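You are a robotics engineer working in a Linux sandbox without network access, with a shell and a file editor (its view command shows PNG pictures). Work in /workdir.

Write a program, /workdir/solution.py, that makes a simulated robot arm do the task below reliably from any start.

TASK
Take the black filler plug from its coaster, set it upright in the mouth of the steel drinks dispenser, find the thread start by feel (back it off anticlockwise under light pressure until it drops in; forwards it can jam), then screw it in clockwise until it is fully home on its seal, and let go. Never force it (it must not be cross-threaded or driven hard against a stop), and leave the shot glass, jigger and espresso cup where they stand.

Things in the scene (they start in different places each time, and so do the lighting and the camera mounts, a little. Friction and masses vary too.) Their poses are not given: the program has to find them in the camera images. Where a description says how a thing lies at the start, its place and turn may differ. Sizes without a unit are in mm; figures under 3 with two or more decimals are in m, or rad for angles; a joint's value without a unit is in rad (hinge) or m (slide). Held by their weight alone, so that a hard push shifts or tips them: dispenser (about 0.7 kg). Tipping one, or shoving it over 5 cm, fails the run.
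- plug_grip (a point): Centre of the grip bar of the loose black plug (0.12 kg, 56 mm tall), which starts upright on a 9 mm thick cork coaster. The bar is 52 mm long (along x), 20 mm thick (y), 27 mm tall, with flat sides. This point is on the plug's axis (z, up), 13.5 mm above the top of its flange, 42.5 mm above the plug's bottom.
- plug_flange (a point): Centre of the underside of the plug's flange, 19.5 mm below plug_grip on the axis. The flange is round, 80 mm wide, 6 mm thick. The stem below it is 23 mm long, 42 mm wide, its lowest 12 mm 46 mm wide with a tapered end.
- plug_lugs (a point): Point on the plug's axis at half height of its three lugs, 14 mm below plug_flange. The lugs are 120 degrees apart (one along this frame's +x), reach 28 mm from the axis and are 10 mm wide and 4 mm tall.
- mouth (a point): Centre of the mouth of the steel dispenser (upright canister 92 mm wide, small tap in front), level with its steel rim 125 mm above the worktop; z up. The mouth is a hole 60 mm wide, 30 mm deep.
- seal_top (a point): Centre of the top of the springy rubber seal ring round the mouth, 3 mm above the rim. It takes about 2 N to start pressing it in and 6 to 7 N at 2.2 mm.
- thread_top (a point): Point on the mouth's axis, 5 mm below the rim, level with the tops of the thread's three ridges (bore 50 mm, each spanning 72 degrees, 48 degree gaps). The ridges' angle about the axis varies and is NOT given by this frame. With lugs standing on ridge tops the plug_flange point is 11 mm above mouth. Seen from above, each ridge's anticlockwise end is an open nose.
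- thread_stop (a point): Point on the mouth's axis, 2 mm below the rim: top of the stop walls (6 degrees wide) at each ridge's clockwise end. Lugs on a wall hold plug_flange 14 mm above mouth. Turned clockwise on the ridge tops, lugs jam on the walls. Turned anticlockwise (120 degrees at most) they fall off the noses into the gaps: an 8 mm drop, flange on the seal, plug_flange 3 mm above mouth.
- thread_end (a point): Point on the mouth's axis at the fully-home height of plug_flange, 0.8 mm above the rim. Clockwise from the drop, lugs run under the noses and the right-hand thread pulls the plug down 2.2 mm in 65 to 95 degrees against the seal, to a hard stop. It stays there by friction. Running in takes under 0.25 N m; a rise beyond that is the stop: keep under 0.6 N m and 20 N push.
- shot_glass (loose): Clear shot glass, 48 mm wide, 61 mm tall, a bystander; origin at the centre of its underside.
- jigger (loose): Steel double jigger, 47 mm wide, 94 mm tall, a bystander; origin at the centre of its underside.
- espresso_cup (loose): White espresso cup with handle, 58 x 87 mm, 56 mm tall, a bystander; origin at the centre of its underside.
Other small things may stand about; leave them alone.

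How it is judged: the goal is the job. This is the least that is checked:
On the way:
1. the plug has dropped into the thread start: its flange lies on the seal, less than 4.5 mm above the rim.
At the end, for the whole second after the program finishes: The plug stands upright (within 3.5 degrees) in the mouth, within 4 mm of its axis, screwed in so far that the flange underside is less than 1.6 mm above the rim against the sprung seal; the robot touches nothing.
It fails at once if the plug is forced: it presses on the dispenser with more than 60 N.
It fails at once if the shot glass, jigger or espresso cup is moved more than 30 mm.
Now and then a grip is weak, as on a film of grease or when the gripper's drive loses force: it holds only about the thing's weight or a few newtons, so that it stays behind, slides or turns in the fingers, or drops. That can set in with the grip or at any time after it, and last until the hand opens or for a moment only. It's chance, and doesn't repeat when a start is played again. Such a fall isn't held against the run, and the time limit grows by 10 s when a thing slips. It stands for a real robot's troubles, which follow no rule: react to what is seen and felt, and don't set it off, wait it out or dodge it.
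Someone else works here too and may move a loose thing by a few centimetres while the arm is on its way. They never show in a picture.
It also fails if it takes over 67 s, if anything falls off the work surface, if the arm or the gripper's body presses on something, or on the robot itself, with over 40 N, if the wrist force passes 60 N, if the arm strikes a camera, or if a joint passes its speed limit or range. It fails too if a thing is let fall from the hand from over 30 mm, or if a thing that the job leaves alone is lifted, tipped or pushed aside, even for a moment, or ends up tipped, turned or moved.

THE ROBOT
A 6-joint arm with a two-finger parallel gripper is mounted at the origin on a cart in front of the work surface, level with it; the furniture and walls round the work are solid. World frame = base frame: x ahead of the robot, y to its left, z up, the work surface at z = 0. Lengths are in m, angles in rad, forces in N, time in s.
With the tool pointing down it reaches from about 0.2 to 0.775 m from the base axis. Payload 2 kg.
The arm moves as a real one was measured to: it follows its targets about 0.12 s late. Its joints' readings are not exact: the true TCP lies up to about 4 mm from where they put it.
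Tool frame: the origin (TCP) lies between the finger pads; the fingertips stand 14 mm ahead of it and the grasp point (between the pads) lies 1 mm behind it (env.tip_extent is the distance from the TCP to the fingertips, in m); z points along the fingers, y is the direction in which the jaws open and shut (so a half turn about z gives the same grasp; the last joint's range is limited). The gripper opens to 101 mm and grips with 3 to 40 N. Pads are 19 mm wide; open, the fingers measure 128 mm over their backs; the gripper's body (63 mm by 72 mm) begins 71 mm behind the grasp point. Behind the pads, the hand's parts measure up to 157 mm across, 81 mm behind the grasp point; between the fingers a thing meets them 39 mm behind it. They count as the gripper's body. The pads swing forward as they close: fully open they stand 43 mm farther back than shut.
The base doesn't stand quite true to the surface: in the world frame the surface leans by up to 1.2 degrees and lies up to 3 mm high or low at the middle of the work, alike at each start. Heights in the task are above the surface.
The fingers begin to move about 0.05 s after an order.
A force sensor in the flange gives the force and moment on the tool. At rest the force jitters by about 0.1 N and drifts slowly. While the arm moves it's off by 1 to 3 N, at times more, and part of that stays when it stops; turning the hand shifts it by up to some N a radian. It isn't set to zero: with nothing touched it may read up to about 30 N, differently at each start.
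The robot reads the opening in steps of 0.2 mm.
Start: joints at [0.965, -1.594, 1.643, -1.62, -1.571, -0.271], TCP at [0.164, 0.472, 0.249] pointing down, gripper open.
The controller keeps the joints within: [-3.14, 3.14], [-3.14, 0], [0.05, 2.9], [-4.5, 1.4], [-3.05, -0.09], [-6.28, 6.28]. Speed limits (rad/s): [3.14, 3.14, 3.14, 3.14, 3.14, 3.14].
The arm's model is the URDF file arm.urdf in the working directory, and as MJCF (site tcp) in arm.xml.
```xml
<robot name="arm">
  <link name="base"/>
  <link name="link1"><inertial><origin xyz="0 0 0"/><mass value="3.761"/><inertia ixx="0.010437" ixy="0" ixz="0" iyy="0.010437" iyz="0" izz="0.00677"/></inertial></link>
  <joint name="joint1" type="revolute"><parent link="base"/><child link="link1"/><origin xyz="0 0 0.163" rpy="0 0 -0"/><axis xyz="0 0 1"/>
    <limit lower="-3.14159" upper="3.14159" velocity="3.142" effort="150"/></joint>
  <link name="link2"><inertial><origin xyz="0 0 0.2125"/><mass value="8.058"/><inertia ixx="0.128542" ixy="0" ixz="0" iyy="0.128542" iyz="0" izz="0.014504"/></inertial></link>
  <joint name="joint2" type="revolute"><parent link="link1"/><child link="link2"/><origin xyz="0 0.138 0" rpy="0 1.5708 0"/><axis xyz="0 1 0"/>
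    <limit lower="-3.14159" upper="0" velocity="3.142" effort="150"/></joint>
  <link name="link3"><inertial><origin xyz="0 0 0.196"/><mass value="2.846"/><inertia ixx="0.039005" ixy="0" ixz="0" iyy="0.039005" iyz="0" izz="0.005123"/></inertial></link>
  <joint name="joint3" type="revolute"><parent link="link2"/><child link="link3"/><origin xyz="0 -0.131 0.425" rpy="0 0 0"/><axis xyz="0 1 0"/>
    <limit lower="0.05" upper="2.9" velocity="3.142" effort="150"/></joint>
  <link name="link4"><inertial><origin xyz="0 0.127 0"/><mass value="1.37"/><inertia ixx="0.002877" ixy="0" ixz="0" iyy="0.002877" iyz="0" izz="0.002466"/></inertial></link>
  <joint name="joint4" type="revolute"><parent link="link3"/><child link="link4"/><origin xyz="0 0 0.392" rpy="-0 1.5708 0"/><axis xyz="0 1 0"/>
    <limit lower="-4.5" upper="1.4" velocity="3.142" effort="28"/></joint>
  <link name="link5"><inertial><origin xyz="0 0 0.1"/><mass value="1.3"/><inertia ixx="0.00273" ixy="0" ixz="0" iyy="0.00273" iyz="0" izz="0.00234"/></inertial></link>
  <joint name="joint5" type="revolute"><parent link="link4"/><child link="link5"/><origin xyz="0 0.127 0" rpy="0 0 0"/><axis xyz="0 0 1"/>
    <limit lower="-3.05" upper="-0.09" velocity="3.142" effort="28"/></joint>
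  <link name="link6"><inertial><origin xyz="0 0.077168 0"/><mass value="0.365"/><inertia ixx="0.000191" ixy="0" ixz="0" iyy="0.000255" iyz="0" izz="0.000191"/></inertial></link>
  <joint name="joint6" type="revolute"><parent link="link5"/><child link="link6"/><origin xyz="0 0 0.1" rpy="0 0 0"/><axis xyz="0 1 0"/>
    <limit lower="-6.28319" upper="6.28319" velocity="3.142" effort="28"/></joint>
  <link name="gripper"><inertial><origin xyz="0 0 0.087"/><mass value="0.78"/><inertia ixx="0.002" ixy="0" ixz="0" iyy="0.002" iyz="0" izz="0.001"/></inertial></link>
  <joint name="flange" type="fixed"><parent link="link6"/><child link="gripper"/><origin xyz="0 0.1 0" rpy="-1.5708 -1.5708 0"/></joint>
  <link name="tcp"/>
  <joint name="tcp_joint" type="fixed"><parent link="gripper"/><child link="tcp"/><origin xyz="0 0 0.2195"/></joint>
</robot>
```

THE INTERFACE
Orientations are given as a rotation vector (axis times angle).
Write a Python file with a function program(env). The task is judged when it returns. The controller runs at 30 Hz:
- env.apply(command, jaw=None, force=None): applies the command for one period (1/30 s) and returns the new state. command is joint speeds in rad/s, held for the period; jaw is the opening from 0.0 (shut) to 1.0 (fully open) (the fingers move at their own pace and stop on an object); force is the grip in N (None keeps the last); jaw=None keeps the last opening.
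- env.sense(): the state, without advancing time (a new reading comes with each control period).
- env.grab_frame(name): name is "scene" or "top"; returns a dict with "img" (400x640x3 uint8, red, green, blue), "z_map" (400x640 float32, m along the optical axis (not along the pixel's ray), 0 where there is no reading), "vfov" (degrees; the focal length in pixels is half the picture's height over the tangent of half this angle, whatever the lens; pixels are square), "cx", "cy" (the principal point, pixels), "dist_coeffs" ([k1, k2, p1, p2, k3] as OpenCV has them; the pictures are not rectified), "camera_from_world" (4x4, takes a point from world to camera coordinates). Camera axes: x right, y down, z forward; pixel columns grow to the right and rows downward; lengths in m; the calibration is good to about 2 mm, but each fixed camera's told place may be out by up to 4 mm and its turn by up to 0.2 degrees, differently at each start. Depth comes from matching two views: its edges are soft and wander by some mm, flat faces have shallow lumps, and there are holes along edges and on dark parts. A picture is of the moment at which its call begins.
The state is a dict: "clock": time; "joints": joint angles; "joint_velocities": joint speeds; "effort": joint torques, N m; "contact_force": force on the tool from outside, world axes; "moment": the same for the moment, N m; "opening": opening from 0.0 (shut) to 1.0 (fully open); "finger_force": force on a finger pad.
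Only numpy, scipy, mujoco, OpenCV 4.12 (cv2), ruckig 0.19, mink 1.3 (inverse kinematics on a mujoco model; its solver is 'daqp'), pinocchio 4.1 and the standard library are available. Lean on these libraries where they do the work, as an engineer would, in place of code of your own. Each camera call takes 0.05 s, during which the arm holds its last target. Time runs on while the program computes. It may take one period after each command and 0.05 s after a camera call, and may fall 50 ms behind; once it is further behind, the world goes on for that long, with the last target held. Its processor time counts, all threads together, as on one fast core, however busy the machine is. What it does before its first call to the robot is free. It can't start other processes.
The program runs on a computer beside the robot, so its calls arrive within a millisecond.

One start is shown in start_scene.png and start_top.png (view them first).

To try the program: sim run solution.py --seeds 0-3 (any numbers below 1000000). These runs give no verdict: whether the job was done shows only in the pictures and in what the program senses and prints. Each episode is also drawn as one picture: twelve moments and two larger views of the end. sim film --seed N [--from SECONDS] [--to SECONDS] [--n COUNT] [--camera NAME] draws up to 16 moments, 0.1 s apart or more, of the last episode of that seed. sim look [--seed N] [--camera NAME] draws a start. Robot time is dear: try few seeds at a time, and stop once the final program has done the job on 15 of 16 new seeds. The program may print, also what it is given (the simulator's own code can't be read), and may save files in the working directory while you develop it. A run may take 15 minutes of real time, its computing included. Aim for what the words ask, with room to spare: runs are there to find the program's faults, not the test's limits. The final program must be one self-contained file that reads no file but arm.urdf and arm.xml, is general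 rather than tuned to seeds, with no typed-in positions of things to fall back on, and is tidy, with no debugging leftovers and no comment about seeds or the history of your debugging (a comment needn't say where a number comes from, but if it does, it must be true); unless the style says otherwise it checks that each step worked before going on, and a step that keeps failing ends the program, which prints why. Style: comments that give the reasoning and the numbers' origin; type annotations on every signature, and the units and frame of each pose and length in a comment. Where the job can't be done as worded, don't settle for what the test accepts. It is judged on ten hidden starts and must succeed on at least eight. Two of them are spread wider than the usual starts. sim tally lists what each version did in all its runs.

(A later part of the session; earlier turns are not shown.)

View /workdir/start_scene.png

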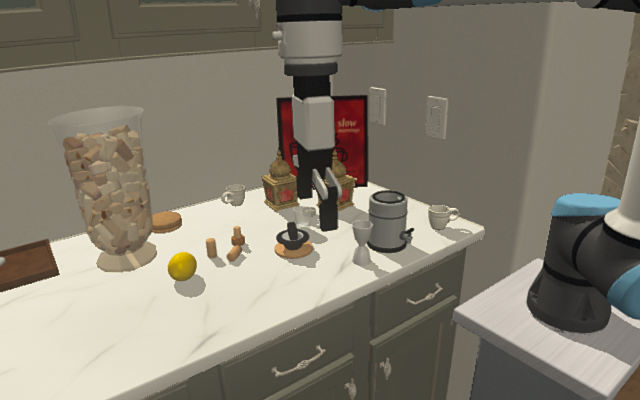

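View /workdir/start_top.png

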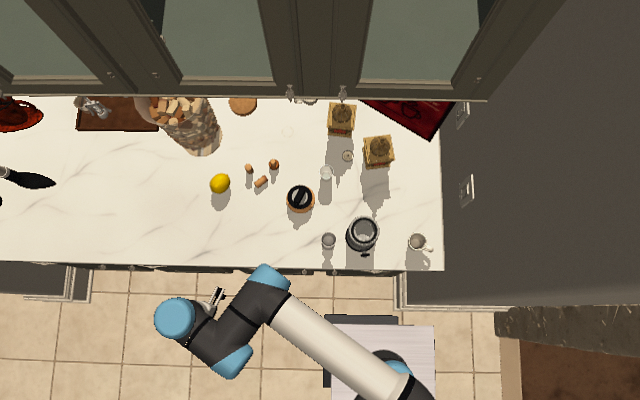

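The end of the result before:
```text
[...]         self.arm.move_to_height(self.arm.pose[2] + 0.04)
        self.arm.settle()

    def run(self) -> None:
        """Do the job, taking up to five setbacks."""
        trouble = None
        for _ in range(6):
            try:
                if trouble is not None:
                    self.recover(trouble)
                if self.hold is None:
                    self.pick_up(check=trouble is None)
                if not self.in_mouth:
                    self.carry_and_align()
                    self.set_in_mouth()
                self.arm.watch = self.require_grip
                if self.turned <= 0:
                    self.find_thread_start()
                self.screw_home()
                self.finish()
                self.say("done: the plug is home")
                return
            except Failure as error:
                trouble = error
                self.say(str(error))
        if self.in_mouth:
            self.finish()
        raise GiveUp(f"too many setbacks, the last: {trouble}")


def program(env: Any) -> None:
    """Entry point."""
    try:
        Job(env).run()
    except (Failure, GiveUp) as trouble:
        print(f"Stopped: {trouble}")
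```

```bash
cd /workdir && sed -n 1,520p solution.py
```

```bash
cd /workdir && sed -n 521,1040p solution.py
```

```text
"""Screw the filler plug into the drinks dispenser.

The top camera finds the plug and the mouth. The side ("scene") camera, which still sees them
when the arm is overhead, checks that they have not been moved and lines the held plug up with
the mouth. The rest is done by feel: land, back off until the lugs drop, run in to the stop.

Units are m, rad, N and s. Unless a comment says otherwise, positions are in the TABLE frame:
the robot's base frame, tilted and raised so that the worktop is z = 0. A "pose" is
[x, y, z, yaw, pitch, roll] of the TCP in that frame. Yaw is the heading of the tool's x axis
(along the gripped bar), anticlockwise from above. Pitch and roll then lean the tool about the
table's y and x axes; with both 0 it points straight down.
"""
from __future__ import annotations

from collections import deque
from collections.abc import Callable
from dataclasses import dataclass
from typing import Any

import cv2
import mink
import mujoco
import numpy as np
import ruckig
from scipy import ndimage, optimize
from scipy.spatial.transform import Rotation

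Array = np.ndarray
Arc = tuple[float, float, float, float, int]

DT = 1 / 30  # control period, s
UP = np.array([0.0, 0.0, 1.0])

# Sizes from the task sheet, m.
COASTER = 0.009  # thickness
STEM = 0.023  # length below the flange
FLANGE = 0.006  # thickness
FLANGE_RADIUS = 0.040
LUG_DEPTH = 0.014  # below the flange
BAR_HEIGHT = 0.027
BAR_WIDTH = 0.020
RIM = 0.125  # above the worktop
JAW_SPAN = 0.101  # fully open
PAD_WIDTH = 0.019
PLUG_WEIGHT = 1.2  # N
# Heights of the flange's underside above the rim, from the task sheet, m.
ON_WALL, ON_RIDGE, ON_SEAL, HOME = 0.014, 0.011, 0.003, 0.0008
# Radii measured in rectified top-camera pictures, m.
INLAY_RADIUS = 0.026  # light disc on the flange, crossed by the bar
SEAL_INNER, SEAL_OUTER = 0.032, 0.039

# Outlines in the side view, as arcs mirrored about the line of sight: (radius in m, height in m
# above the flange's underside or the rim, first and last angle in degrees from the side nearest
# the camera, +1 if dark inside and light outside). Parts that the fingers hide are left out.
PLUG_OUTLINE: list[Arc] = [(FLANGE_RADIUS, FLANGE, 90, 135, 1), (FLANGE_RADIUS, 0.0, 45, 90, 1),
                           (0.021, -STEM, 0, 65, 1), (INLAY_RADIUS, FLANGE, 0, 60, -1)]
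SEAL_OUTLINE: list[Arc] = [(SEAL_OUTER, ON_SEAL, 90, 180, 1), (SEAL_OUTER, 0.0, 0, 90, 1),
                           (SEAL_INNER, ON_SEAL, 0, 90, -1), (SEAL_INNER, 0.0, 90, 150, -1)]
# Measured scores: 0.8 to 1 for an outline in plain view, down to 0.6 in shadow or partly hidden.
CLEAR_MATCH, FAIR_MATCH = 0.78, 0.55

JAW_READY = 0.044  # m; 12 mm to spare each side of the bar, fingertips still over the flange
GRIP = 35.0  # N; across 19 mm pads that resists 0.66 N m, well over the torque of the stop
WEAK_GRIP = 26.0  # N on a pad; a sound grip reads 30 to 33
# The pads swing on an arc (43 mm back over the 101 mm stroke, so a radius of about 55 mm), m.
TIP_BACK_READY, TIP_BACK_GRIPPING = 0.006, 0.0015
TIP_GAP = 0.001  # m above the flange when gripping: even a slippery grip can then push down
TRAVEL_HEIGHT = 0.19  # m, TCP; the fingertips clear the dispenser by 5 cm
SLIGHT_LEAN = np.radians(1)  # a lean of the hand that the plug can share, rad
HOVER = 0.050  # m, flange above the rim; the side camera sees the seal under the stem

# Pushes, N. They include the plug's weight.
SETTLE_PUSH = 2.2  # hardly presses the seal in
LIGHT_PUSH = 3.5  # while feeling for the thread start
RUN_PUSH = 7.0  # what the seal takes at home, so that the thread runs unloaded
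FIRM_PUSH = 13.0  # squeezes the seal flat, flange on the steel rim; the limit is 20
STOP_TORQUE = 0.25  # N m; running in takes less (task sheet)


class Failure(Exception):
    """A step did not work and may be tried again; the message says why."""


class WeakGrip(Failure):
    """The plug is still between the fingers, but they no longer hold it firmly."""


class Dropped(Failure):
    """The plug has left the fingers."""


class GiveUp(Exception):
    """Trying again would not help; the message says why."""


# ------------------------------------------------------------------------------------- vision

class View:
    """A few averaged frames of one camera, with its geometry in a chosen frame."""

    def __init__(self, env: Any, name: str, world_from_frame: Array, count: int = 2) -> None:
        self.frames = [env.grab_frame(name) for _ in range(count)]
        first = self.frames[0]
        self.focal = first["img"].shape[0] / 2 / np.tan(np.radians(first["vfov"]) / 2)  # px
        self.matrix = np.array([[self.focal, 0, first["cx"]], [0, self.focal, first["cy"]], [0, 0, 1]])
        self.distortion = np.asarray(first["dist_coeffs"], float)
        # The brightest channel keeps black parts apart from dark red or brown backgrounds.
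        self.light = np.mean([f["img"].max(axis=2) for f in self.frames], axis=0).astype(np.float32)
        self.refer_to(world_from_frame)

    def refer_to(self, world_from_frame: Array) -> None:
        """Work in the frame given by this 4x4 transform from now on."""
        self.extrinsic = np.asarray(self.frames[0]["camera_from_world"]) @ world_from_frame
        self.eye = np.linalg.inv(self.extrinsic)[:3, 3]  # camera centre, m

    def project(self, points: Array) -> Array:
        """Pixels (column, row) of points (..., 3) in m."""
        local = points.reshape(-1, 3) @ self.extrinsic[:3, :3].T + self.extrinsic[:3, 3]
        pixels, _ = cv2.projectPoints(local, np.zeros(3), np.zeros(3), self.matrix, self.distortion)
        return pixels.reshape(*points.shape[:-1], 2)

    def light_at(self, xy: Array, z: float) -> Array:
        """Brightness seen at points xy (..., 2) on the level z, all in m."""
        pixels = self.project(np.insert(xy, 2, z, axis=-1))
        return ndimage.map_coordinates(self.light, [pixels[..., 1], pixels[..., 0]], order=1, mode="nearest")

    def cloud(self) -> Array:
        """The point (m) that each pixel sees; NaN where there is no depth."""
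        depths = np.array([f["z_map"] for f in self.frames])
        seen = (depths > 0).sum(axis=0)
        depth = depths.sum(axis=0) / np.where(seen > 0, seen, np.nan)
        pixels = np.indices(depth.shape, float)[::-1].reshape(2, -1).T
        rays = cv2.undistortPoints(pixels[:, None].copy(), self.matrix, self.distortion)[:, 0]
        rays = np.insert(rays, 2, 1.0, axis=1) @ self.extrinsic[:3, :3]
        return self.eye + rays.reshape(*depth.shape, 3) * depth[..., None]

    def across(self, point: Array) -> Array:
        """Unit vectors (2x3), rightward and downward in the picture, across the ray to a point."""
        ray = (point - self.eye) / np.linalg.norm(point - self.eye)
        right = np.cross(ray, UP) / np.linalg.norm(np.cross(ray, UP))
        return np.array([right, np.cross(ray, right)])


def fit_worktop(cloud: Array) -> Array:
    """Coefficients (a, b, c) of the worktop z = a x + b y + c, in the cloud's frame and in m."""
    points = cloud[::2, ::2].reshape(-1, 3)
    # Within the arm's reach, beyond its cart, and as near z = 0 as a 1.2 degree lean allows.
    points = points[(abs(points[:, 2]) < 0.025) & (points[:, 0] > 0.3) & (np.hypot(*points[:, :2].T) < 0.775)]
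    if len(points) < 500:
        raise Failure("the worktop is not in view")
    for _ in range(5):
        design = np.insert(points[:, :2], 2, 1.0, axis=1)
        plane = np.linalg.lstsq(design, points[:, 2], rcond=None)[0]
        error = points[:, 2] - design @ plane
        points = points[abs(error) < 2.5 * error.std()]
    return plane


def table_frame(plane: Array) -> Array:
    """The 4x4 transform world_from_table for worktop coefficients in the world frame."""
    transform = np.eye(4)
    transform[:3, :3] = Rotation.from_rotvec([plane[1], -plane[0], 0.0]).as_matrix()
    transform[2, 3] = plane[2]
    return transform


class Plan:
    """The top camera's picture resampled as a map of the reachable worktop."""

    CELL = 0.002  # m
    CORNER = np.array([0.2, -0.7])  # m; x and y of cell (0, 0)
    SIZE = (290, 700)  # cells along x and y

    def __init__(self, view: View) -> None:
        self.view = view
        self.cloud = cloud = view.cloud()
        # Heights are taken from the worktop as this camera sees it, which cancels its mounting error.
        plane = fit_worktop(cloud)
        self.height = (cloud[..., 2] - cloud[..., :2] @ plane[:2] - plane[2]).astype(np.float32)

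    def level(self, z: float) -> tuple[Array, Array]:
        """Maps of brightness and of height (m), free of parallax for things on the level z (m)."""
        cell_to_point = np.array([[self.CELL, 0, self.CORNER[0]], [0, self.CELL, self.CORNER[1]],
                                  [0, 0, z], [0, 0, 1]])
        homography = self.view.extrinsic[:3] @ cell_to_point
        maps = cv2.initUndistortRectifyMap(self.view.matrix, self.view.distortion, np.linalg.inv(homography),
                                           np.eye(3), self.SIZE, cv2.CV_32FC1)
        return cv2.remap(self.view.light, *maps, cv2.INTER_LINEAR), cv2.remap(self.height, *maps, cv2.INTER_NEAREST)

    def ring_mean(self, image: Array, inner: float, outer: float) -> Array:
        """For each cell, the mean of a map over the ring between two radii (m)."""
        steps = np.arange(-25, 26) * self.CELL
        radius = np.hypot(*np.meshgrid(steps, steps))
        kernel = ((radius >= inner) & (radius < outer)).astype(np.float32)
        return cv2.filter2D(image.astype(np.float32), -1, kernel / kernel.sum())

    def peaks(self, score: Array, least: float) -> list[Array]:
        """x and y (m) of up to four best cells of a map that score over least and lie 6 cm apart."""
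        score, found = score.copy(), []
        while len(found) < 4 and score.max() > least:
            cell = cv2.minMaxLoc(score)[3]
            found.append(self.CORNER + self.CELL * np.array(cell))
            cv2.circle(score, cell, round(0.06 / self.CELL), 0.0, cv2.FILLED)
        return found

    def fit_circle(self, xy: Array, z: float, radius: float, sign: int) -> tuple[Array, float]:
        """Refine the centre xy of a circular edge on the level z (m); sign is +1 if dark inside.

        Returns the centre and the share of the circumference on which the edge was found.
        """
        angles = np.linspace(0, 2 * np.pi, 90, endpoint=False)
        spokes = np.column_stack([np.cos(angles), np.sin(angles)])
        offsets = np.linspace(-0.005, 0.005, 41)  # m; a pixel is about 3 mm here
        for _ in range(3):
            profiles = self.view.light_at(xy + spokes[:, None] * (radius + offsets)[:, None], z)
            slope = sign * ndimage.gaussian_filter1d(profiles, 5, axis=1, order=1, mode="nearest")
            edge, strength = offsets[slope.argmax(axis=1)], slope.max(axis=1)
            good = (strength > 0.35 * np.percentile(strength, 75)) & (abs(edge) < 0.0044)
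            if good.sum() < 20:
                return xy, 0.0
            design, target = np.insert(spokes[good], 2, 1.0, axis=1), edge[good]
            fit = optimize.least_squares(lambda p: design @ p - target, np.zeros(3), loss="cauchy", f_scale=0.0007)
            xy, radius = xy + fit.x[:2], radius + fit.x[2]
        return xy, float((abs(fit.fun) < 0.0012).sum() / len(angles))

    def overhang(self, y: float) -> float:
        """Least x (m) of the wall cabinets near a given y (m), at the height of the arm's wrist."""
        points = self.cloud.reshape(-1, 3)
        high = points[(points[:, 0] > 0.5) & (abs(points[:, 1] - y) < 0.06) & (abs(points[:, 2] - 0.55) < 0.1), 0]
        return float(np.sort(high)[5]) if len(high) > 5 else np.inf  # the nearest few may be noise

    def wall(self) -> float:
        """y (m) of the wall on the robot's right, at the height of the arm's wrist; -inf if there is none."""
        x, y, z = self.cloud.reshape(-1, 3).T
        high = y[(abs(x - 0.42) < 0.14) & (y < -0.1) & (abs(z - 0.48) < 0.12)]
        return float(np.median(high)) if len(high) > 100 else -np.inf

    def find_mouth(self) -> Array | None:
        """Centre of the mouth (m): a dark ring in a bright one at rim height, round a 30 mm hole."""
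        z = RIM + ON_SEAL / 2
        light, height = self.level(z)
        score = (self.ring_mean(abs(height - RIM) < 0.014, 0.031, 0.042)
                 * self.ring_mean(abs(height - (RIM - 0.028)) < 0.014, 0.0, 0.018)
                 * (self.ring_mean(light, 0.040, 0.045) - self.ring_mean(light, SEAL_INNER, SEAL_OUTER)))
        for guess in self.peaks(score, 20):  # grey levels; a mouth scores about 100
            xy, share = self.fit_circle(guess, z, SEAL_OUTER, 1)
            if share > 0.6:
                return np.append(xy, RIM)
        return None

    def find_plug(self, undersides: list[float]) -> tuple[Array, float] | None:
        """Centre of the upright plug's flange underside (m) and the heading of its bar (rad).

        undersides lists the heights (m) at which the flange may be.
        """
        fits = []
        for underside in undersides:
            z = underside + FLANGE
            light, height = self.level(z)
            # A ring darker than both the inlay and the surroundings; glare and shadow leave such
            # ratios much as they are. Black parts have holes in depth, which must not count against it.
            tone = np.log(light + 10)
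            lighter = np.minimum(self.ring_mean(tone, 0.016, INLAY_RADIUS), self.ring_mean(tone, 0.042, 0.050))
            score = (self.ring_mean(~(abs(height - z - 0.007) > 0.027), 0.0, 0.036) ** 4
                     * (lighter - self.ring_mean(tone, 0.029, 0.038)))
            for guess in self.peaks(score, 0.1):  # plugs scored 0.3 and more
                xy, share = self.fit_circle(guess, z, INLAY_RADIUS, -1)
                heading, likeness = self.fit_bar(xy, z)
                if share > 0.3 and likeness > 0.5:
                    fits.append((abs(self.flange_height(xy, z, heading) - z), np.append(xy, underside), heading))
                    break
        return min(fits, key=lambda fit: fit[0])[1:] if fits else None

    def fit_bar(self, xy: Array, z: float) -> tuple[float, float]:
        """Heading (rad) of the bar over the inlay centred at xy, z (m), and the fit's correlation."""
        steps = np.arange(-0.025, 0.0251, 0.001)
        spots = np.dstack(np.meshgrid(steps, steps)).reshape(-1, 2)
        spots = spots[np.hypot(*spots.T) < INLAY_RADIUS - 0.001]
        seen = np.log(self.view.light_at(xy + spots, z) + 10)
        ray = self.view.eye - np.append(xy, z)
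        lean = ray[:2] / ray[2] * BAR_HEIGHT / 2  # seen at a slant, the bar hides more on its far side
        headings = np.radians(np.arange(180))
        normals = np.array([-np.sin(headings), np.cos(headings)])
        outside = abs((spots + lean) @ normals) - BAR_WIDTH / 2 - abs(lean @ normals)
        likeness = np.corrcoef(seen, np.clip(outside / 0.004 + 0.5, 0, 1).T)[0, 1:]
        return float(headings[likeness.argmax()]), float(likeness.max())

    def flange_height(self, xy: Array, z: float, heading: float) -> float:
        """Measured height (m) of the flange's top on both sides of the bar, expected at xy, z."""
        along, side = np.meshgrid(np.linspace(-0.015, 0.015, 11), [-0.029, -0.026, -0.023, 0.023, 0.026, 0.029])
        spots = np.column_stack([along.ravel(), side.ravel(), np.zeros(along.size)])
        pixels = self.view.project(np.append(xy, z) + Rotation.from_euler("z", heading).apply(spots))
        heights = ndimage.map_coordinates(self.height, [pixels[:, 1], pixels[:, 0]], order=0)
        return float(np.nanmedian(heights)) if np.isfinite(heights).any() else z


def match_outline(view: View, outline: list[Arc], centre: Array, turn: Rotation | None = None,
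                  reach: float = 0.05, gain: float = 1.0) -> tuple[Array, float]:
    """Slide an outline, expected at centre (m) and turned from upright by turn, over the picture.

    Returns where it fits best within reach, as a shift (m) along view.across(centre), and a
    score that is 1 when a strong edge runs along all of it. A gain over 1 lets fainter edges count.
    """
    turn = turn or Rotation.identity()
    toward = turn.inv().apply(view.eye - centre)
    pixels, normals = [], []
    for radius, z, first, last, sign in outline:
        for degrees in (np.arange(first, last + 1, 3), np.arange(-last, 1 - first, 3)):
            angles = np.arctan2(toward[1], toward[0]) + np.radians(degrees)
            circle = np.column_stack([radius * np.cos(angles), radius * np.sin(angles), np.full(len(angles), z)])
            pixels.append(view.project(centre + turn.apply(circle)))
            tangent = np.gradient(pixels[-1], axis=0)
            normals.append(sign * tangent[:, ::-1] * [-1, 1] / np.hypot(*tangent.T)[:, None])
    pixels, normals = np.vstack(pixels), np.vstack(normals)
    # The square root and tanh stop a few very bright edges from outvoting the rest.
    slopes = cv2.merge([cv2.Sobel(np.sqrt(view.light), -1, *order) * gain / 8 for order in ((1, 0), (0, 1))])
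    per_metre = (view.project(centre + 0.001 * view.across(centre)) - view.project(centre)) / 0.001  # px
    best = np.zeros(2)
    for span, step in ((reach, 0.002), (0.002, 0.0002)):
        steps = np.arange(-span, span + step / 2, step)
        shifts = best + np.dstack(np.meshgrid(steps, steps)).reshape(-1, 2)
        spots = (pixels + (shifts @ per_metre)[:, None]).astype(np.float32)
        scores = np.tanh((cv2.remap(slopes, spots, None, cv2.INTER_CUBIC) * normals).sum(axis=2)).mean(axis=1)
        best = shifts[scores.argmax()]
    return best, float(scores.max())


# ---------------------------------------------------------------------------------------- arm

def attitude(pose: Array) -> Rotation:
    """The turn of a pose away from the tool pointing straight down with its x axis ahead."""
    return Rotation.from_euler("zyx", pose[3:])


class Arm:
    """Cartesian motion and a sense of touch on top of the joint-speed interface."""

    DOWN = Rotation.from_euler("x", np.pi)
    # Last joint, fitted to its torque in free motion: rotor inertia (kg m^2) and drag (N m s).
    WRIST_INERTIA, WRIST_DRAG = 0.22, 0.067

    def __init__(self, env: Any, world_from_table: Array) -> None:
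        self.env = env
        self.world_from_table = mink.SE3.from_matrix(world_from_table)
        self.axes = world_from_table[:3, :3]
        self.model = mujoco.MjModel.from_xml_path("arm.xml")
        self.state = env.sense()
        self.target = mink.Configuration(self.model, self.state["joints"].copy())
        self.actual = mink.Configuration(self.model, self.state["joints"].copy())
        self.task = mink.FrameTask("tcp", "site", position_cost=1.0, orientation_cost=1.0)
        self.limits = [mink.ConfigurationLimit(self.model),
                       mink.VelocityLimit(self.model, {f"joint{i}": 2.6 for i in range(1, 7)})]  # of 3.14 rad/s
        self.history = deque([self.state] * 3, maxlen=3)
        self.loads: deque[Array] = deque(maxlen=5)
        self.zero = np.zeros(6)
        self.watch: Callable[[], None] | None = None  # called after each period; may raise
        self.pose = self.measured_pose()  # the commanded pose
        self.velocity = np.zeros(6)  # its rate of change

    def measured_pose(self) -> Array:
        """The pose according to the joint readings."""
        tcp = self.world_from_table.inverse() @ self.actual.get_transform_frame_to_world("tcp", "site")
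        turn = Rotation.from_matrix(tcp.rotation().as_matrix()) * self.DOWN.inv()
        return np.concatenate([tcp.translation(), turn.as_euler("zyx")])

    @property
    def opening(self) -> float:
        """Gap between the pads, m."""
        return self.state["opening"] * JAW_SPAN

    @property
    def load(self) -> Array:
        """Force (N) and moment about the TCP (N m) on the tool since the last tare, table axes."""
        return self.loads[-1] - self.zero

    def read_load(self) -> Array:
        """The untared load, from the joint torques; valid while the arm moves slowly and smoothly.

        The flange sensor's zero shifts as the hand turns by as much as the forces to be felt here;
        the torques' zero does not.
        """
        mujoco.mj_forward(self.model, self.actual.data)
        torque = self.actual.data.qfrc_bias - self.state["effort"]
        before, middle, now = (state["joints"][5] for state in self.history)
        torque[5] = (self.WRIST_INERTIA * (before - 2 * middle + now) / DT ** 2
                     + self.WRIST_DRAG * (now - before) / (2 * DT) - self.history[1]["effort"][5])
        jacobian = np.zeros((6, 6))
        mujoco.mj_jacSite(self.model, self.actual.data, jacobian[:3], jacobian[3:], self.model.site("tcp").id)
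        return (np.linalg.solve(jacobian.T, torque).reshape(2, 3) @ self.axes).ravel()

    def speeds_toward(self, joints: mink.Configuration, pose: Array, period: float) -> Array:
        """Advance a set of joint angles toward a pose for a period (s); returns the speeds (rad/s)."""
        turn = mink.SO3.from_matrix((attitude(pose) * self.DOWN).as_matrix())
        self.task.set_target(self.world_from_table @ mink.SE3.from_rotation_and_translation(turn, pose[:3]))
        speeds = mink.solve_ik(joints, [self.task], period, "daqp", damping=1e-8, limits=self.limits)
        joints.integrate_inplace(speeds, period)
        return speeds

    def forearm_end(self, pose: Array) -> Array:
        """Where the forearm meets the wrist (m) when the hand is at a pose."""
        joints = mink.Configuration(self.model, self.target.q)
        for _ in range(12):
            self.speeds_toward(joints, pose, 0.15)
        return (self.world_from_table.inverse() @ joints.get_transform_frame_to_world("link4", "body")).translation()

    def step(self, pose: Array, jaw: float | None = None) -> None:
        """Command a pose, and optionally a gap between the pads (m), for one period."""
        self.velocity, self.pose = (pose - self.pose) / DT, pose.copy()
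        speeds = self.speeds_toward(self.target, pose, DT)
        self.state = self.env.apply(speeds, jaw=None if jaw is None else jaw / JAW_SPAN, force=GRIP)
        self.history.append(self.state)
        self.actual.update(self.state["joints"])
        self.loads.append(self.read_load())
        if self.watch:
            self.watch()

    def wait(self, duration: float, jaw: float | None = None) -> None:
        """Hold the pose for a duration (s), optionally with a new gap between the pads (m)."""
        for _ in range(round(duration / DT)):
            self.step(self.pose, jaw)

    def settle(self) -> None:
        """Let the arm, which runs 0.12 s late, come to rest."""
        self.wait(0.3)

    def tare(self) -> None:
        """Take the present load as zero. Nothing may be touched."""
        self.wait(0.45)
        self.zero = np.mean(self.loads, axis=0)

    def move(self, pose: Array, jaw: float | None = None, pace: float = 1.0) -> None:
        """Go to a pose in a straight line, jerk-limited; pace scales the linear acceleration."""
        request = ruckig.InputParameter(6)
        request.current_position, request.current_velocity = self.pose, self.velocity
        request.target_position = pose
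        request.max_velocity = [0.45] * 3 + [2.0, 0.6, 0.6]
        request.max_acceleration = [1.2 * pace] * 3 + [6.0, 2.0, 2.0]
        request.max_jerk = [10.0 * pace] * 3 + [50.0, 20.0, 20.0]
        request.synchronization = ruckig.Synchronization.Phase
        path = ruckig.Trajectory(6)
        ruckig.Ruckig(6).calculate(request, path)
        felt = self.state["contact_force"]
        for tick in range(1, int(path.duration / DT) + 2):
            self.step(np.array(path.at_time(min(tick * DT, path.duration))[0]), jaw)
            # The sensor's zero wanders by up to some 15 N on a long move; the limit is 40 N.
            if (self.state["contact_force"] - felt)[2] > 25:
                self.pose[2], self.velocity = self.measured_pose()[2], np.zeros(6)
                raise Failure("the hand ran into something")
        self.velocity = np.zeros(6)

    def move_to_height(self, z: float, jaw: float | None = None, pace: float = 1.0) -> None:
        """Go straight up or down to the TCP height z (m)."""
        self.move(np.concatenate([self.pose[:2], [z], self.pose[3:]]), jaw, pace)

    def nearest_yaw(self, heading: float) -> float:
        """The yaw (rad) along a heading or its reverse that is the shorter turn away."""
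        yaw = self.pose[3] + (heading - self.pose[3] + np.pi / 2) % np.pi - np.pi / 2
        # The last joint turns against the yaw; keep 3 rad of its range in hand for the screwing.
        joint = self.target.q[5] - (yaw - self.pose[3])
        return yaw + np.pi * np.sign(joint) if abs(joint) > 3.0 else yaw

    def feel_down(self, floor: float, clear_to: float) -> bool:
        """Sink until something is touched (True) or the TCP is at the height floor (m).

        Down to the height clear_to (m) no touch is expected, and the hand goes faster.
        """
        speed = 0.0
        while self.pose[2] > floor:
            # The lag turns 6 mm/s into a touch of about 12 N. Slowing down takes 5 mm, and the
            # ramp is so gentle that the arm's inertia reads as less than 1 N.
            wanted = 0.02 if self.pose[2] > clear_to + 0.005 else 0.006
            speed = np.clip(wanted, speed - 0.04 * DT, speed + 0.04 * DT)
            self.step(self.pose - [0, 0, speed * DT, 0, 0, 0])
            if self.load[2] > 1.8:
                return True
        return False

    def comply(self, push: float, spin: float = 0.0, lever: Array = UP) -> None:
        """One period of pressing down with push (N) and turning at spin (rad/s).

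        The turn is about a line along the tool, through the point that lever (m, in the hand's
        attitude) leads to from the TCP.
        """
        force = self.load[:3]
        # The arm gives about 1 mm per 11 N and runs 0.15 s late: 0.45 mm/s per N settles without
        # bouncing. With nothing under it the hand sinks at 7 mm/s.
        rise = np.clip(0.00045 * (force[2] - push), -0.004, 0.004) + np.interp(force[2], [1.0, 1.8], [-0.0055, 0.0])
        rise = max(rise, self.velocity[2] - 0.04 * DT, -0.007)
        # Give way sideways, since some 3 N would shift the dispenser; friction alone makes up to 0.8 N.
        size = np.linalg.norm(force[:2])
        slide = force[:2] / max(size, 0.8) * np.clip(0.0008 * (size - 0.8), 0.0, 0.004)
        spin = np.clip(spin, self.velocity[3] - 2.5 * DT, self.velocity[3] + 2.5 * DT)
        velocity = np.append(slide, rise) - spin * attitude(self.pose).apply(np.cross(UP, lever))
        self.step(self.pose + DT * np.concatenate([velocity, [spin, 0.0, 0.0]]))

    def press(self, push: float) -> float:
        """Sink or rise until the hand rests under push (N); returns the TCP's height (m)."""
        floor = self.pose[2] - 0.03
        heights: deque[float] = deque(maxlen=7)
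        for _ in range(round(8 / DT)):
            self.comply(push)
            heights.append(float(self.measured_pose()[2]))
            if heights[-1] < floor:
                break
            if len(heights) == heights.maxlen and np.ptp(heights) < 0.00012 and abs(self.load[2] - push) < 0.8:
                return heights[-1]
        raise Failure("the hand finds nothing firm to press on")


# ---------------------------------------------------------------------------------------- job

def solve_weighted(equations: list[tuple[list[float], float, float]]) -> Array:
    """Least-squares solution of linear equations, each given as (row, value, expected error)."""
    rows, values, errors = (np.array(column, float) for column in zip(*equations))
    return np.linalg.lstsq(rows / errors[:, None], values / errors, rcond=None)[0]


@dataclass
class Hold:
    """How the plug sits in the hand."""
```

```text

    lever: Array  # from the TCP to the centre of the flange's underside, m, in the hand's attitude
    heading: float  # yaw at which it was gripped, rad
    gap: float = BAR_WIDTH  # between the pads, m; more than the bar's width if they only straddle it
    firm: bool = True  # False once the grip has been felt to weaken
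    square: bool = True  # False if the plug has slid or may sit askew
    slid: float = 0.0  # how far it was seen to have slid down, m


class Job:
    """The steps of the task, and what is known so far about the scene."""

    def __init__(self, env: Any) -> None:
        self.env = env
        top, side = View(env, "top", np.eye(4), 3), View(env, "scene", np.eye(4))
        self.world_from_table = table_frame((fit_worktop(top.cloud()) + fit_worktop(side.cloud())) / 2)
        top.refer_to(self.world_from_table)
        side.refer_to(self.world_from_table)
        self.arm = Arm(env, self.world_from_table)
        self.start_pose = self.arm.pose.copy()
        self.side_eye = side.eye  # the side camera's centre, m
        self.room = Plan(top)  # taken while the arm hides none of the furniture
        self.wall_y = self.room.wall()  # m
        # As the top camera has them: the mouth's centre (m), the plug's flange (m) and heading (rad).
        self.mouth = self.room.find_mouth()
        self.plug = self.room.find_plug([COASTER + STEM])
        if self.mouth is None or self.plug is None:
            raise Failure("the top camera does not show both the plug and the dispenser's mouth")
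        # How far from there the side camera sees a thing that has not moved (m, across its ray).
        self.side_shift: Array | None = None
        self.note_side_shift(side)
        self.worktop_z: float | None = None  # the worktop's height as the arm feels it, m
        self.rest: Array | None = None  # a pose in which the held plug stands on coaster or worktop
        self.axis = self.mouth[:2].copy()  # x and y (m) at which the arm must aim the plug
        self.hold: Hold | None = None
        self.in_mouth = False
        self.turned = 0.0  # clockwise since the plug dropped onto the seal, rad
        # Height of the TCP over the flange's underside when the open fingertips touch its top, m.
        self.touch_height = FLANGE + env.tip_extent - TIP_BACK_READY

    def say(self, text: str) -> None:
        """Report progress."""
        print(f"{self.arm.state['clock']:5.1f} s  {text}")

    def view(self, name: str) -> View:
        """A fresh look through a camera, in the table frame."""
        return View(self.env, name, self.world_from_table)

    # Keeping clear of the furniture

    def raised(self, pose: Array, z: float) -> Array:
        """A pose raised to at least z (m), and drawn forward if the wrist would meet the cabinets."""
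        # The wrist, straight above the hand, measures 37 mm in radius; keep 18 mm more.
        return np.array([min(pose[0], self.room.overhang(pose[1]) - 0.055), pose[1], max(pose[2], z), *pose[3:]])

    def roll_at(self, point: Array) -> float:
        """The least roll (rad, 0 or negative) that keeps the forearm off the wall with the TCP at a point (m)."""
        # The forearm's end runs to the right of the hand and touches at 61 mm. The wall is seen
        # up to 8 mm out, so keep 14 mm more.
        trial = -0.15
        upright, leaning = (self.arm.forearm_end(np.array([*point, self.arm.pose[3], 0.0, roll]))[1]
                            for roll in (0.0, trial))
        roll = trial * max(self.wall_y + 0.075 - upright, 0.0) / (leaning - upright)
        if roll < -0.26:
            raise Failure("the work is too close to the wall for the arm")
        return roll

    # Finding and gripping the plug

    def note_side_shift(self, side: View) -> None:
        """Record how the two cameras disagree about the mouth, once the side one has it in plain view."""
        if self.side_shift is None:
            shift, score = match_outline(side, SEAL_OUTLINE, self.mouth, reach=0.016)
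            if score > CLEAR_MATCH:
                self.side_shift = shift

    def plug_is_in_place(self) -> bool:
        """Whether the side camera confirms that the plug is where the top camera last saw it."""
        side = self.view("scene")
        self.note_side_shift(side)
        shift, score = match_outline(side, PLUG_OUTLINE, self.plug[0], reach=0.016)
        # Undisturbed, plug and mouth agree to 2 mm; 15 mm along the line of sight shows as 5 mm.
        return score > FAIR_MATCH and self.side_shift is not None and np.linalg.norm(shift - self.side_shift) < 0.003

    def look_again(self) -> None:
        """Draw the empty hand back out of the top camera's way and find plug and mouth afresh."""
        arm = self.arm
        if arm.pose[2] < TRAVEL_HEIGHT:
            arm.move_to_height(arm.pose[2] + BAR_HEIGHT, JAW_READY)  # straight up until clear of the bar
            arm.move(self.raised(arm.pose, TRAVEL_HEIGHT))
        near_base = 0.28 * arm.pose[:2] / np.linalg.norm(arm.pose[:2])
        for xy in (near_base, self.start_pose[:2]):
            arm.move(np.array([*xy, arm.pose[2], arm.pose[3], 0.0, 0.0]))
            arm.settle()
            plan = Plan(self.view("top"))
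            undersides = [STEM, COASTER + STEM]
            mouth = plan.find_mouth()
            if mouth is None:  # the plug may be in it or on it
                undersides += [RIM + ON_SEAL, RIM + ON_RIDGE, RIM + ON_SEAL + STEM]
            elif np.linalg.norm(mouth - self.mouth) > 0.001:
                self.mouth, self.side_shift = mouth, None
            self.note_side_shift(self.view("scene"))
            self.plug = plan.find_plug(undersides)
            if self.plug is not None:
                return
        raise GiveUp("no upright plug is to be seen")

    def reach_for_plug(self) -> None:
        """Bring the open fingertips to 12 mm above the bar."""
        arm = self.arm
        flange, heading = self.plug
        point = flange + (self.touch_height + BAR_HEIGHT + 0.012) * UP
        above_bar = np.array([*point, arm.nearest_yaw(heading), 0.0, self.roll_at(point)])
        arm.move_to_height(max(arm.pose[2], point[2]), JAW_READY)
        arm.move(self.raised(above_bar, TRAVEL_HEIGHT), JAW_READY)
        arm.move(above_bar)

    def grip_bar(self, lowest: float, highest: float, gap: float = BAR_WIDTH) -> float:
        """Feel for the flange with the open fingertips, then close on the bar as low as can be.

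        The flange's underside is expected between two heights (m); returns the height felt (m).
        With a gap (m) wider than the bar, the fingers only straddle it.
        """
        arm = self.arm
        arm.tare()
        if not arm.feel_down(lowest + self.touch_height, highest + self.touch_height):
            raise Failure("the fingertips did not meet the flange")
        felt = arm.press(SETTLE_PUSH) - self.touch_height  # this also levels a plug that stands askew
        if felt > highest + 0.003:
            raise Failure("the fingertips met something above the flange")
        arm.move_to_height(felt + self.touch_height + TIP_BACK_READY - TIP_BACK_GRIPPING + TIP_GAP)
        for _ in range(round(0.5 / DT)):
            arm.step(arm.pose, jaw=gap if gap > BAR_WIDTH else 0.0)
            if gap == BAR_WIDTH and arm.history[0]["finger_force"] > 0.5 * GRIP:
                break
        if abs(arm.opening - gap) > 0.003:
            raise Failure(f"the jaws closed to {arm.opening * 1000:.0f} mm, not on the bar")
        self.hold = Hold((felt - arm.pose[2]) * UP, arm.pose[3], gap,
                         # Closing jaws square the plug to a leaning hand, but not along the bar.
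                         square=abs(arm.pose[5] * np.sin(arm.pose[3])) < SLIGHT_LEAN)
        return felt

    def pick_up(self, check: bool) -> None:
        """Grip the plug. Someone may move it as the hand comes, so optionally check from close by."""
        self.reach_for_plug()
        if not self.plug_is_in_place() and check:
            self.say("the plug is hidden or has been moved: looking again")
            self.look_again()
            self.reach_for_plug()
        seen = self.plug[0][2]
        expected = seen + (self.worktop_z or 0.0)
        felt = self.grip_bar(expected - 0.011, expected + 0.011)  # cameras and arm err by 4 mm or so each
        if self.worktop_z is None:
            self.worktop_z = felt - seen
        if seen < RIM:
            self.rest = self.arm.pose.copy()
        self.say("gripped the plug")

    def open_hand(self) -> None:
        """Let go of the plug, which must be standing on something."""
        self.arm.watch, self.hold = None, None
        self.arm.move(self.arm.pose)  # brakes the arm if it is still under way
        self.arm.wait(0.3, jaw=JAW_READY)

    def regrip(self) -> None:
        """Let go of the standing plug and take a fresh hold of the middle of its bar.

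        A hand that must lean cannot turn a gripped plug about the vertical. In the mouth it then
        straddles the bar like a fork, with play for the lean, and presses with a fingertip.
        """
        arm = self.arm
        lean = abs(arm.pose[5])
        fork = self.in_mouth and lean > SLIGHT_LEAN
        centre = self.plug_centre()[:2] if self.in_mouth else arm.pose[:2]
        highest = arm.pose[2] - self.touch_height + 0.003
        self.open_hand()
        arm.move(np.array([*centre, arm.pose[2] + 0.002 + 0.035 * lean, *arm.pose[3:]]))  # the tips reach out 35 mm
        self.grip_bar(highest - BAR_HEIGHT - 0.012, highest + 0.035 * lean,
                      BAR_WIDTH + fork * (0.002 + BAR_HEIGHT * lean))
        if not fork:
            arm.zero[2] -= PLUG_WEIGHT  # it was tared with the hand empty
        self.say("straddling the bar, to turn it with the hand leaning" if fork else "took a fresh grip")

    def note_grip(self) -> None:
        """Watch on a plug in the air, where a weak grip can only be noted for later."""
        arm, hold = self.arm, self.hold
        if arm.opening < BAR_WIDTH - 0.005:
            raise Dropped("the plug has left the fingers")
        # A bar that turns in the fingers pries them apart.
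        if arm.opening > hold.gap + 0.002 or (hold.gap == BAR_WIDTH and arm.state["finger_force"] < WEAK_GRIP):
            hold.firm = False

    def require_grip(self) -> None:
        """Watch on a plug that can be set down at once."""
        self.note_grip()
        if not self.hold.firm:
            raise WeakGrip("the grip has gone weak")

    def put_back(self) -> None:
        """Stand the held plug where it was picked up."""
        arm, rest = self.arm, self.rest
        arm.watch = self.note_grip
        if np.linalg.norm(arm.pose[:2] - rest[:2]) > 0.04:
            arm.move_to_height(max(arm.pose[2], self.hover_height()))
            arm.move(self.raised(rest, arm.pose[2]))
        # It may have slid down by nearly the bar's height, so that last stretch is done by feel.
        # Turning back briskly takes weight off the grip while the plug is high.
        arm.move(np.array([*rest[:2], min(arm.pose[2], rest[2] + BAR_HEIGHT), *rest[3:]]), pace=2.0)
        arm.settle()
        arm.feel_down(rest[2], rest[2] + 0.004)

    # Carrying it and lining it up

    def plug_centre(self) -> Array:
        """The held plug's axis at the height of its lugs (m), by the joint readings."""
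        pose = self.arm.measured_pose()
        return pose[:3] + attitude(pose).apply(self.hold.lever - LUG_DEPTH * UP)

    def height(self) -> float:
        """Height of the held plug's flange above the rim, m."""
        return float(self.plug_centre()[2] + LUG_DEPTH - RIM - self.worktop_z)

    def hover_height(self) -> float:
        """Height of the TCP (m) at which the held plug hovers over the mouth."""
        return RIM + self.worktop_z + HOVER - self.hold.lever[2]

    def pose_over_mouth(self, height: float, yaw: float, roll: float) -> Array:
        """The pose with the plug's lugs centred on the mouth and its flange a height (m) above the rim."""
        pose = np.array([*self.axis, RIM + self.worktop_z + height - LUG_DEPTH, yaw, 0.0, roll])
        pose[:3] -= attitude(pose).apply(self.hold.lever - LUG_DEPTH * UP)
        return pose

    def hover_over_mouth(self, yaw: float) -> tuple[View, Array]:
        """Hold the plug over the mouth at a yaw (rad), following the dispenser if it is moved.

        Returns the side view from there and the seal's shift in it (m).
        """
        for _ in range(3):
            self.axis = self.mouth[:2].copy()
            self.arm.move(self.pose_over_mouth(HOVER, yaw, self.roll_at(self.mouth + HOVER * UP)))
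            self.arm.settle()
            side = self.view("scene")
            shift, score = match_outline(side, SEAL_OUTLINE, self.mouth, reach=0.06)
            if score < FAIR_MATCH:
                raise Failure("the side camera does not show the mouth")
            if self.side_shift is None:  # hidden until now, so there is only the top camera's word
                self.side_shift = shift
            if np.linalg.norm(shift - self.side_shift) < 0.0015:
                return side, shift
            ray = self.mouth + (shift - self.side_shift) @ side.across(self.mouth) - side.eye
            moved = side.eye + ray * (RIM - side.eye[2]) / ray[2] - self.mouth
            self.mouth = self.mouth + moved
            self.say(f"the dispenser has been moved by {np.linalg.norm(moved) * 1000:.0f} mm")
        raise Failure("the dispenser does not stay in one place")

    def see_held_plug(self, side: View) -> Array | None:
        """Shift (m) in the side view of the hovering plug's lugs, allowing for it to have swung."""
        lugs = self.mouth + (HOVER - LUG_DEPTH) * UP
        for gain in (1.0, 3.0):  # the second is for haze or a dark background
            fits = []
            for degrees in range(-36, 37, 6):
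                # Flat pads let it swing only about the line in which they close.
                turn = attitude(self.arm.pose) * Rotation.from_euler("y", degrees, degrees=True)
                shift, score = match_outline(side, PLUG_OUTLINE, lugs + turn.apply(LUG_DEPTH * UP), turn, 0.03, gain)
                fits.append((score + 0.05 * (degrees == 0), degrees, shift))  # in a close call it has not
            score, degrees, shift = max(fits, key=lambda fit: fit[0])
            if score > FAIR_MATCH:
                self.hold.square &= degrees == 0
                return shift
        return None

    def carry_and_align(self) -> None:
        """Take the plug over the mouth and measure how it must be held to go in.

        The cameras and the arm are each some mm out and the mouth leaves 2 mm. Seeing plug and
        seal in one picture cancels those errors; two looks a quarter turn apart also tell where
        along the bar the fingers have it, so that it can be turned about its own axis.
        """
        arm, hold = self.arm, self.hold
        # While it is still over its resting place, a weak grip is best answered by setting it down.
        arm.watch = self.require_grip if np.linalg.norm(arm.pose[:2] - self.rest[:2]) < 0.01 else self.note_grip
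        arm.move(self.raised(arm.pose, self.hover_height()))
        arm.watch = self.note_grip
        sight = self.mouth - self.side_eye
        first_yaw = arm.nearest_yaw(np.arctan2(sight[1], sight[0]) + np.pi / 4)
        # Least squares for four lengths (m): the top camera's error in x and y, the plug's offset
        # along the bar, and its offset in height. Each equation is (row, value, expected error).
        equations = [([1, 0, 0, 0], 0.0, 0.005), ([0, 1, 0, 0], 0.0, 0.005),
                     # That same camera error made the fingers grip the bar off centre.
                     ([np.cos(hold.heading), np.sin(hold.heading), -1, 0], 0.0, 0.0015)]
        for yaw in (first_yaw, first_yaw - np.pi / 2):
            side, seal_shift = self.hover_over_mouth(yaw)
            shift = self.see_held_plug(side)
            if shift is None:
                self.say("the side camera cannot make out the plug: touch will have to do")
                hold.square = False
                continue
            bar = attitude(arm.pose).apply([1.0, 0.0, 0.0])
            for direction, value in zip(side.across(self.mouth + HOVER * UP), shift - seal_shift):
                equations.append(([*-direction[:2], direction @ bar, direction[2]], value, 0.0005))
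        # Height and distance look much alike from the side. The height is known to 0.7 mm from
        # the pick-up, unless the plug has slid down since, which a fit with the height free shows.
        found = solve_weighted(equations + [([0, 0, 0, 1], 0.0, 0.02)])
        if found[3] < (-0.005 if hold.firm else -0.002):
            hold.square, hold.slid = False, -found[3]
        else:
            found = solve_weighted(equations + [([0, 0, 0, 1], 0.0, 0.0007)])
        self.axis = self.mouth[:2] + found[:2]
        hold.lever += [found[2], 0.0, -hold.slid]
        self.say("lined up with the mouth")

    # Working by feel

    def press(self, push: float) -> float:
        """Let the plug come to rest under push (N); returns its height above the rim (m)."""
        self.arm.press(push)
        return self.height()

    def back_off(self, limit: float) -> bool:
        """Turn anticlockwise under light pressure, up to the yaw limit (rad); True once the plug drops."""
        arm = self.arm
        heights: deque[float] = deque(maxlen=12)
        while arm.pose[3] < limit:
            arm.comply(LIGHT_PUSH, np.radians(25), self.hold.lever)
            heights.append(self.height())
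            # Stop as soon as it sinks: the next stop wall is only 26 degrees on.
            if heights[-1] < heights[0] - 0.001:
                return True
            if abs(arm.load[5]) > STOP_TORQUE:
                raise Failure("the plug binds when backed off")
        return False

    def step_off_edge(self, height: float) -> None:
        """Lift the plug off the mouth's edge, where it stands at a height (m), and move it inward."""
        arm = self.arm
        # The moment tells on which side of its axis it stands; the hole is on the other.
        load = np.mean(arm.loads, axis=0) - arm.zero
        centre = self.plug_centre()
        moment = load[3:] - np.cross(centre - arm.measured_pose()[:3], load[:3])
        outward = np.array([-moment[1], moment[0]]) / np.hypot(*moment[:2])
        # The stem only meets the rim when it is over 7 mm out, a lug when it is over 2 mm out.
        self.axis = centre[:2] - outward * (0.005 if height > STEM - 0.002 else 0.002)
        arm.move_to_height(arm.pose[2] + 0.003)
        arm.move(self.pose_over_mouth(height + 0.003, arm.pose[3], arm.pose[5]))
        arm.settle()

    def set_in_mouth(self) -> None:
        """Lower the plug until its lugs are inside the mouth, and take a fresh hold if need be."""
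        arm, hold = self.arm, self.hold
        arm.move(self.pose_over_mouth(STEM + ON_SEAL + 0.003, arm.pose[3], arm.pose[5]), pace=0.4)
        arm.tare()
        if arm.state["finger_force"] < WEAK_GRIP:  # pressing will slide the bar back up
            hold.lever[2] += hold.slid
        upright = hold.square and abs(arm.pose[5]) < SLIGHT_LEAN
        inside = (ON_RIDGE + ON_WALL) / 2
        for _ in range(5):
            height = self.press(LIGHT_PUSH)
            self.say(f"landed {height * 1000:.1f} mm above the rim")
            # Heights are good to about 1.3 mm, too coarse to tell a stop wall from a lug on the rim
            # 2 mm higher. Backing off settles it: the lugs leave a wall within 28 degrees. A tilted
            # plug stands up to 5 mm higher, and is only surely inside once it drops into the gaps.
            highest, turn = (ON_WALL + 0.0035, 55) if upright else (ON_WALL + 0.006, 125)
            limit = arm.pose[3] + np.radians(turn)
            while inside < height < highest and arm.pose[3] < limit:
                self.back_off(limit)
                height = self.press(LIGHT_PUSH)
            if height < inside:
                self.in_mouth = True
                # Only now is it safe to let go: with a lug on the rim it would tip in and jam.
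                if not (upright and hold.firm):
                    self.regrip()
                return
            self.step_off_edge(height)
        raise Failure("the plug keeps landing on the edge of the mouth")

    def is_sprung(self) -> bool:
        """Whether the lightly pressed plug gives under a few N more, as only the seal does."""
        before = self.height()
        for _ in range(round(0.7 / DT)):
            self.arm.comply(RUN_PUSH + 2.0)
        return before - self.height() > 0.0006  # about 1.2 mm on the seal, 0.2 mm on steel

    def play(self) -> float:
        """How far the hand turns (rad), on changing direction, before the bar follows."""
        return 2 * (self.hold.gap - BAR_WIDTH) / PAD_WIDTH

    def find_thread_start(self) -> None:
        """Back off until the lugs drop into the gaps and the flange lies on the seal."""
        limit = self.arm.pose[3] + np.radians(135) + self.play()  # 120 degrees at most, and some to spare
        height = previous = self.press(LIGHT_PUSH)
        # A fresh hold may put the height out by some mm, so the 8 mm drop counts as a sign too.
        while not ((height < ON_RIDGE - 0.002 or height < previous - 0.006) and self.is_sprung()):
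            if not self.back_off(limit):
                raise Failure("the plug did not drop in a third of a turn")
            previous, height = height, self.press(LIGHT_PUSH)
        self.say(f"on the seal, {height * 1000:.1f} mm above the rim")

    def run_in(self, push: float) -> bool:
        """Turn clockwise under push (N) until the torque shows the stop; False if it never does.

        The dispenser is so light that at the stop it turns with the plug, before the torque gets
        to STOP_TORQUE. So the stop is also known by a step, from about 0.07 to 0.14 N m.
        """
        arm = self.arm

        def turn(degrees_per_second: float) -> None:
            arm.comply(push, -np.radians(degrees_per_second), self.hold.lever)
            self.turned -= arm.velocity[3] * DT

        # The stop comes after 65 to 95 degrees. Start watching early, and slowly: the arm runs late.
        earliest = max(np.radians(58), self.turned - np.radians(4))
        latest = max(np.radians(105) + self.play(), self.turned + np.radians(50))
        if self.turned > 0:  # resuming, perhaps at the stop: a step only shows after a steady run-up
            arm.press(push)
            run_up = max(min(self.turned, earliest - np.radians(14) - self.play()), 0.0)
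            while self.turned > run_up:
                turn(-25)
        torques: deque[float] = deque(maxlen=50)
        while self.turned < latest:
            turn(28 if self.turned < earliest - np.radians(8) else 16)
            torques.append(arm.load[5])
            recent = np.array(torques)
            if recent[-1] > STOP_TORQUE:
                return True
            if self.turned > earliest and recent[-3:].mean() > np.median(recent[:-3]) + 0.032:
                return True
        return False

    def screw_home(self) -> None:
        """Run the plug in to the stop and check that the thread holds the seal down."""
        push = RUN_PUSH
        for _ in range(3):
            stopped = self.run_in(push)
            self.say(f"turned {np.degrees(self.turned):.0f} degrees " + ("to a stop" if stopped else "and felt no stop"))
            # Pressed onto the rim and eased again, it rises by 0.8 mm when home and 3 mm when loose.
            rim = self.press(FIRM_PUSH)
            gap = self.press(SETTLE_PUSH) - rim
            self.say(f"the flange springs back {gap * 1000:.2f} mm from the rim")
            if abs(gap - HOME) < 0.0004:
                return
            if gap < HOME:
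                self.turned = 0.0
                raise Failure("the plug is not on the seal after all")
            if not stopped:  # the dispenser turned along; a harder push holds it on the worktop
                push = FIRM_PUSH
        raise Failure("the thread does not hold the plug down")

    # The whole job

    def recover(self, trouble: Failure) -> None:
        """Get back to a state from which the job can go on, never letting go in the air."""
        if self.hold is not None and not isinstance(trouble, Dropped):
            if not self.in_mouth:
                self.put_back()
            if isinstance(trouble, WeakGrip) or self.turned > 0:
                self.regrip()
                return
        elif self.turned > 0:  # lifting the plug now would lift the dispenser
            self.arm.wait(0.3, jaw=JAW_READY)
            self.arm.move_to_height(self.arm.pose[2] + 0.005)
            self.hold = Hold(-self.touch_height * UP, self.arm.pose[3])
            self.regrip()
            return
        self.in_mouth = False
        self.open_hand()
        self.look_again()

    def finish(self) -> None:
        """Open the hand and raise it clear."""
        self.open_hand()
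        self.arm.move_to_height(self.arm.pose[2] + 0.04)
        self.arm.settle()

    def run(self) -> None:
        """Do the job, taking up to five setbacks."""
        trouble = None
        for _ in range(6):
            try:
                if trouble is not None:
                    self.recover(trouble)
                if self.hold is None:
                    self.pick_up(check=trouble is None)
                if not self.in_mouth:
                    self.carry_and_align()
                    self.set_in_mouth()
                self.arm.watch = self.require_grip
                if self.turned <= 0:
                    self.find_thread_start()
                self.screw_home()
                self.finish()
                self.say("done: the plug is home")
                return
            except Failure as error:
                trouble = error
                self.say(str(error))
        if self.in_mouth:
            self.finish()
        raise GiveUp(f"too many setbacks, the last: {trouble}")


def program(env: Any) -> None:
    """Entry point."""
    try:
        Job(env).run()
    except (Failure, GiveUp) as trouble:
        print(f"Stopped: {trouble}")
```

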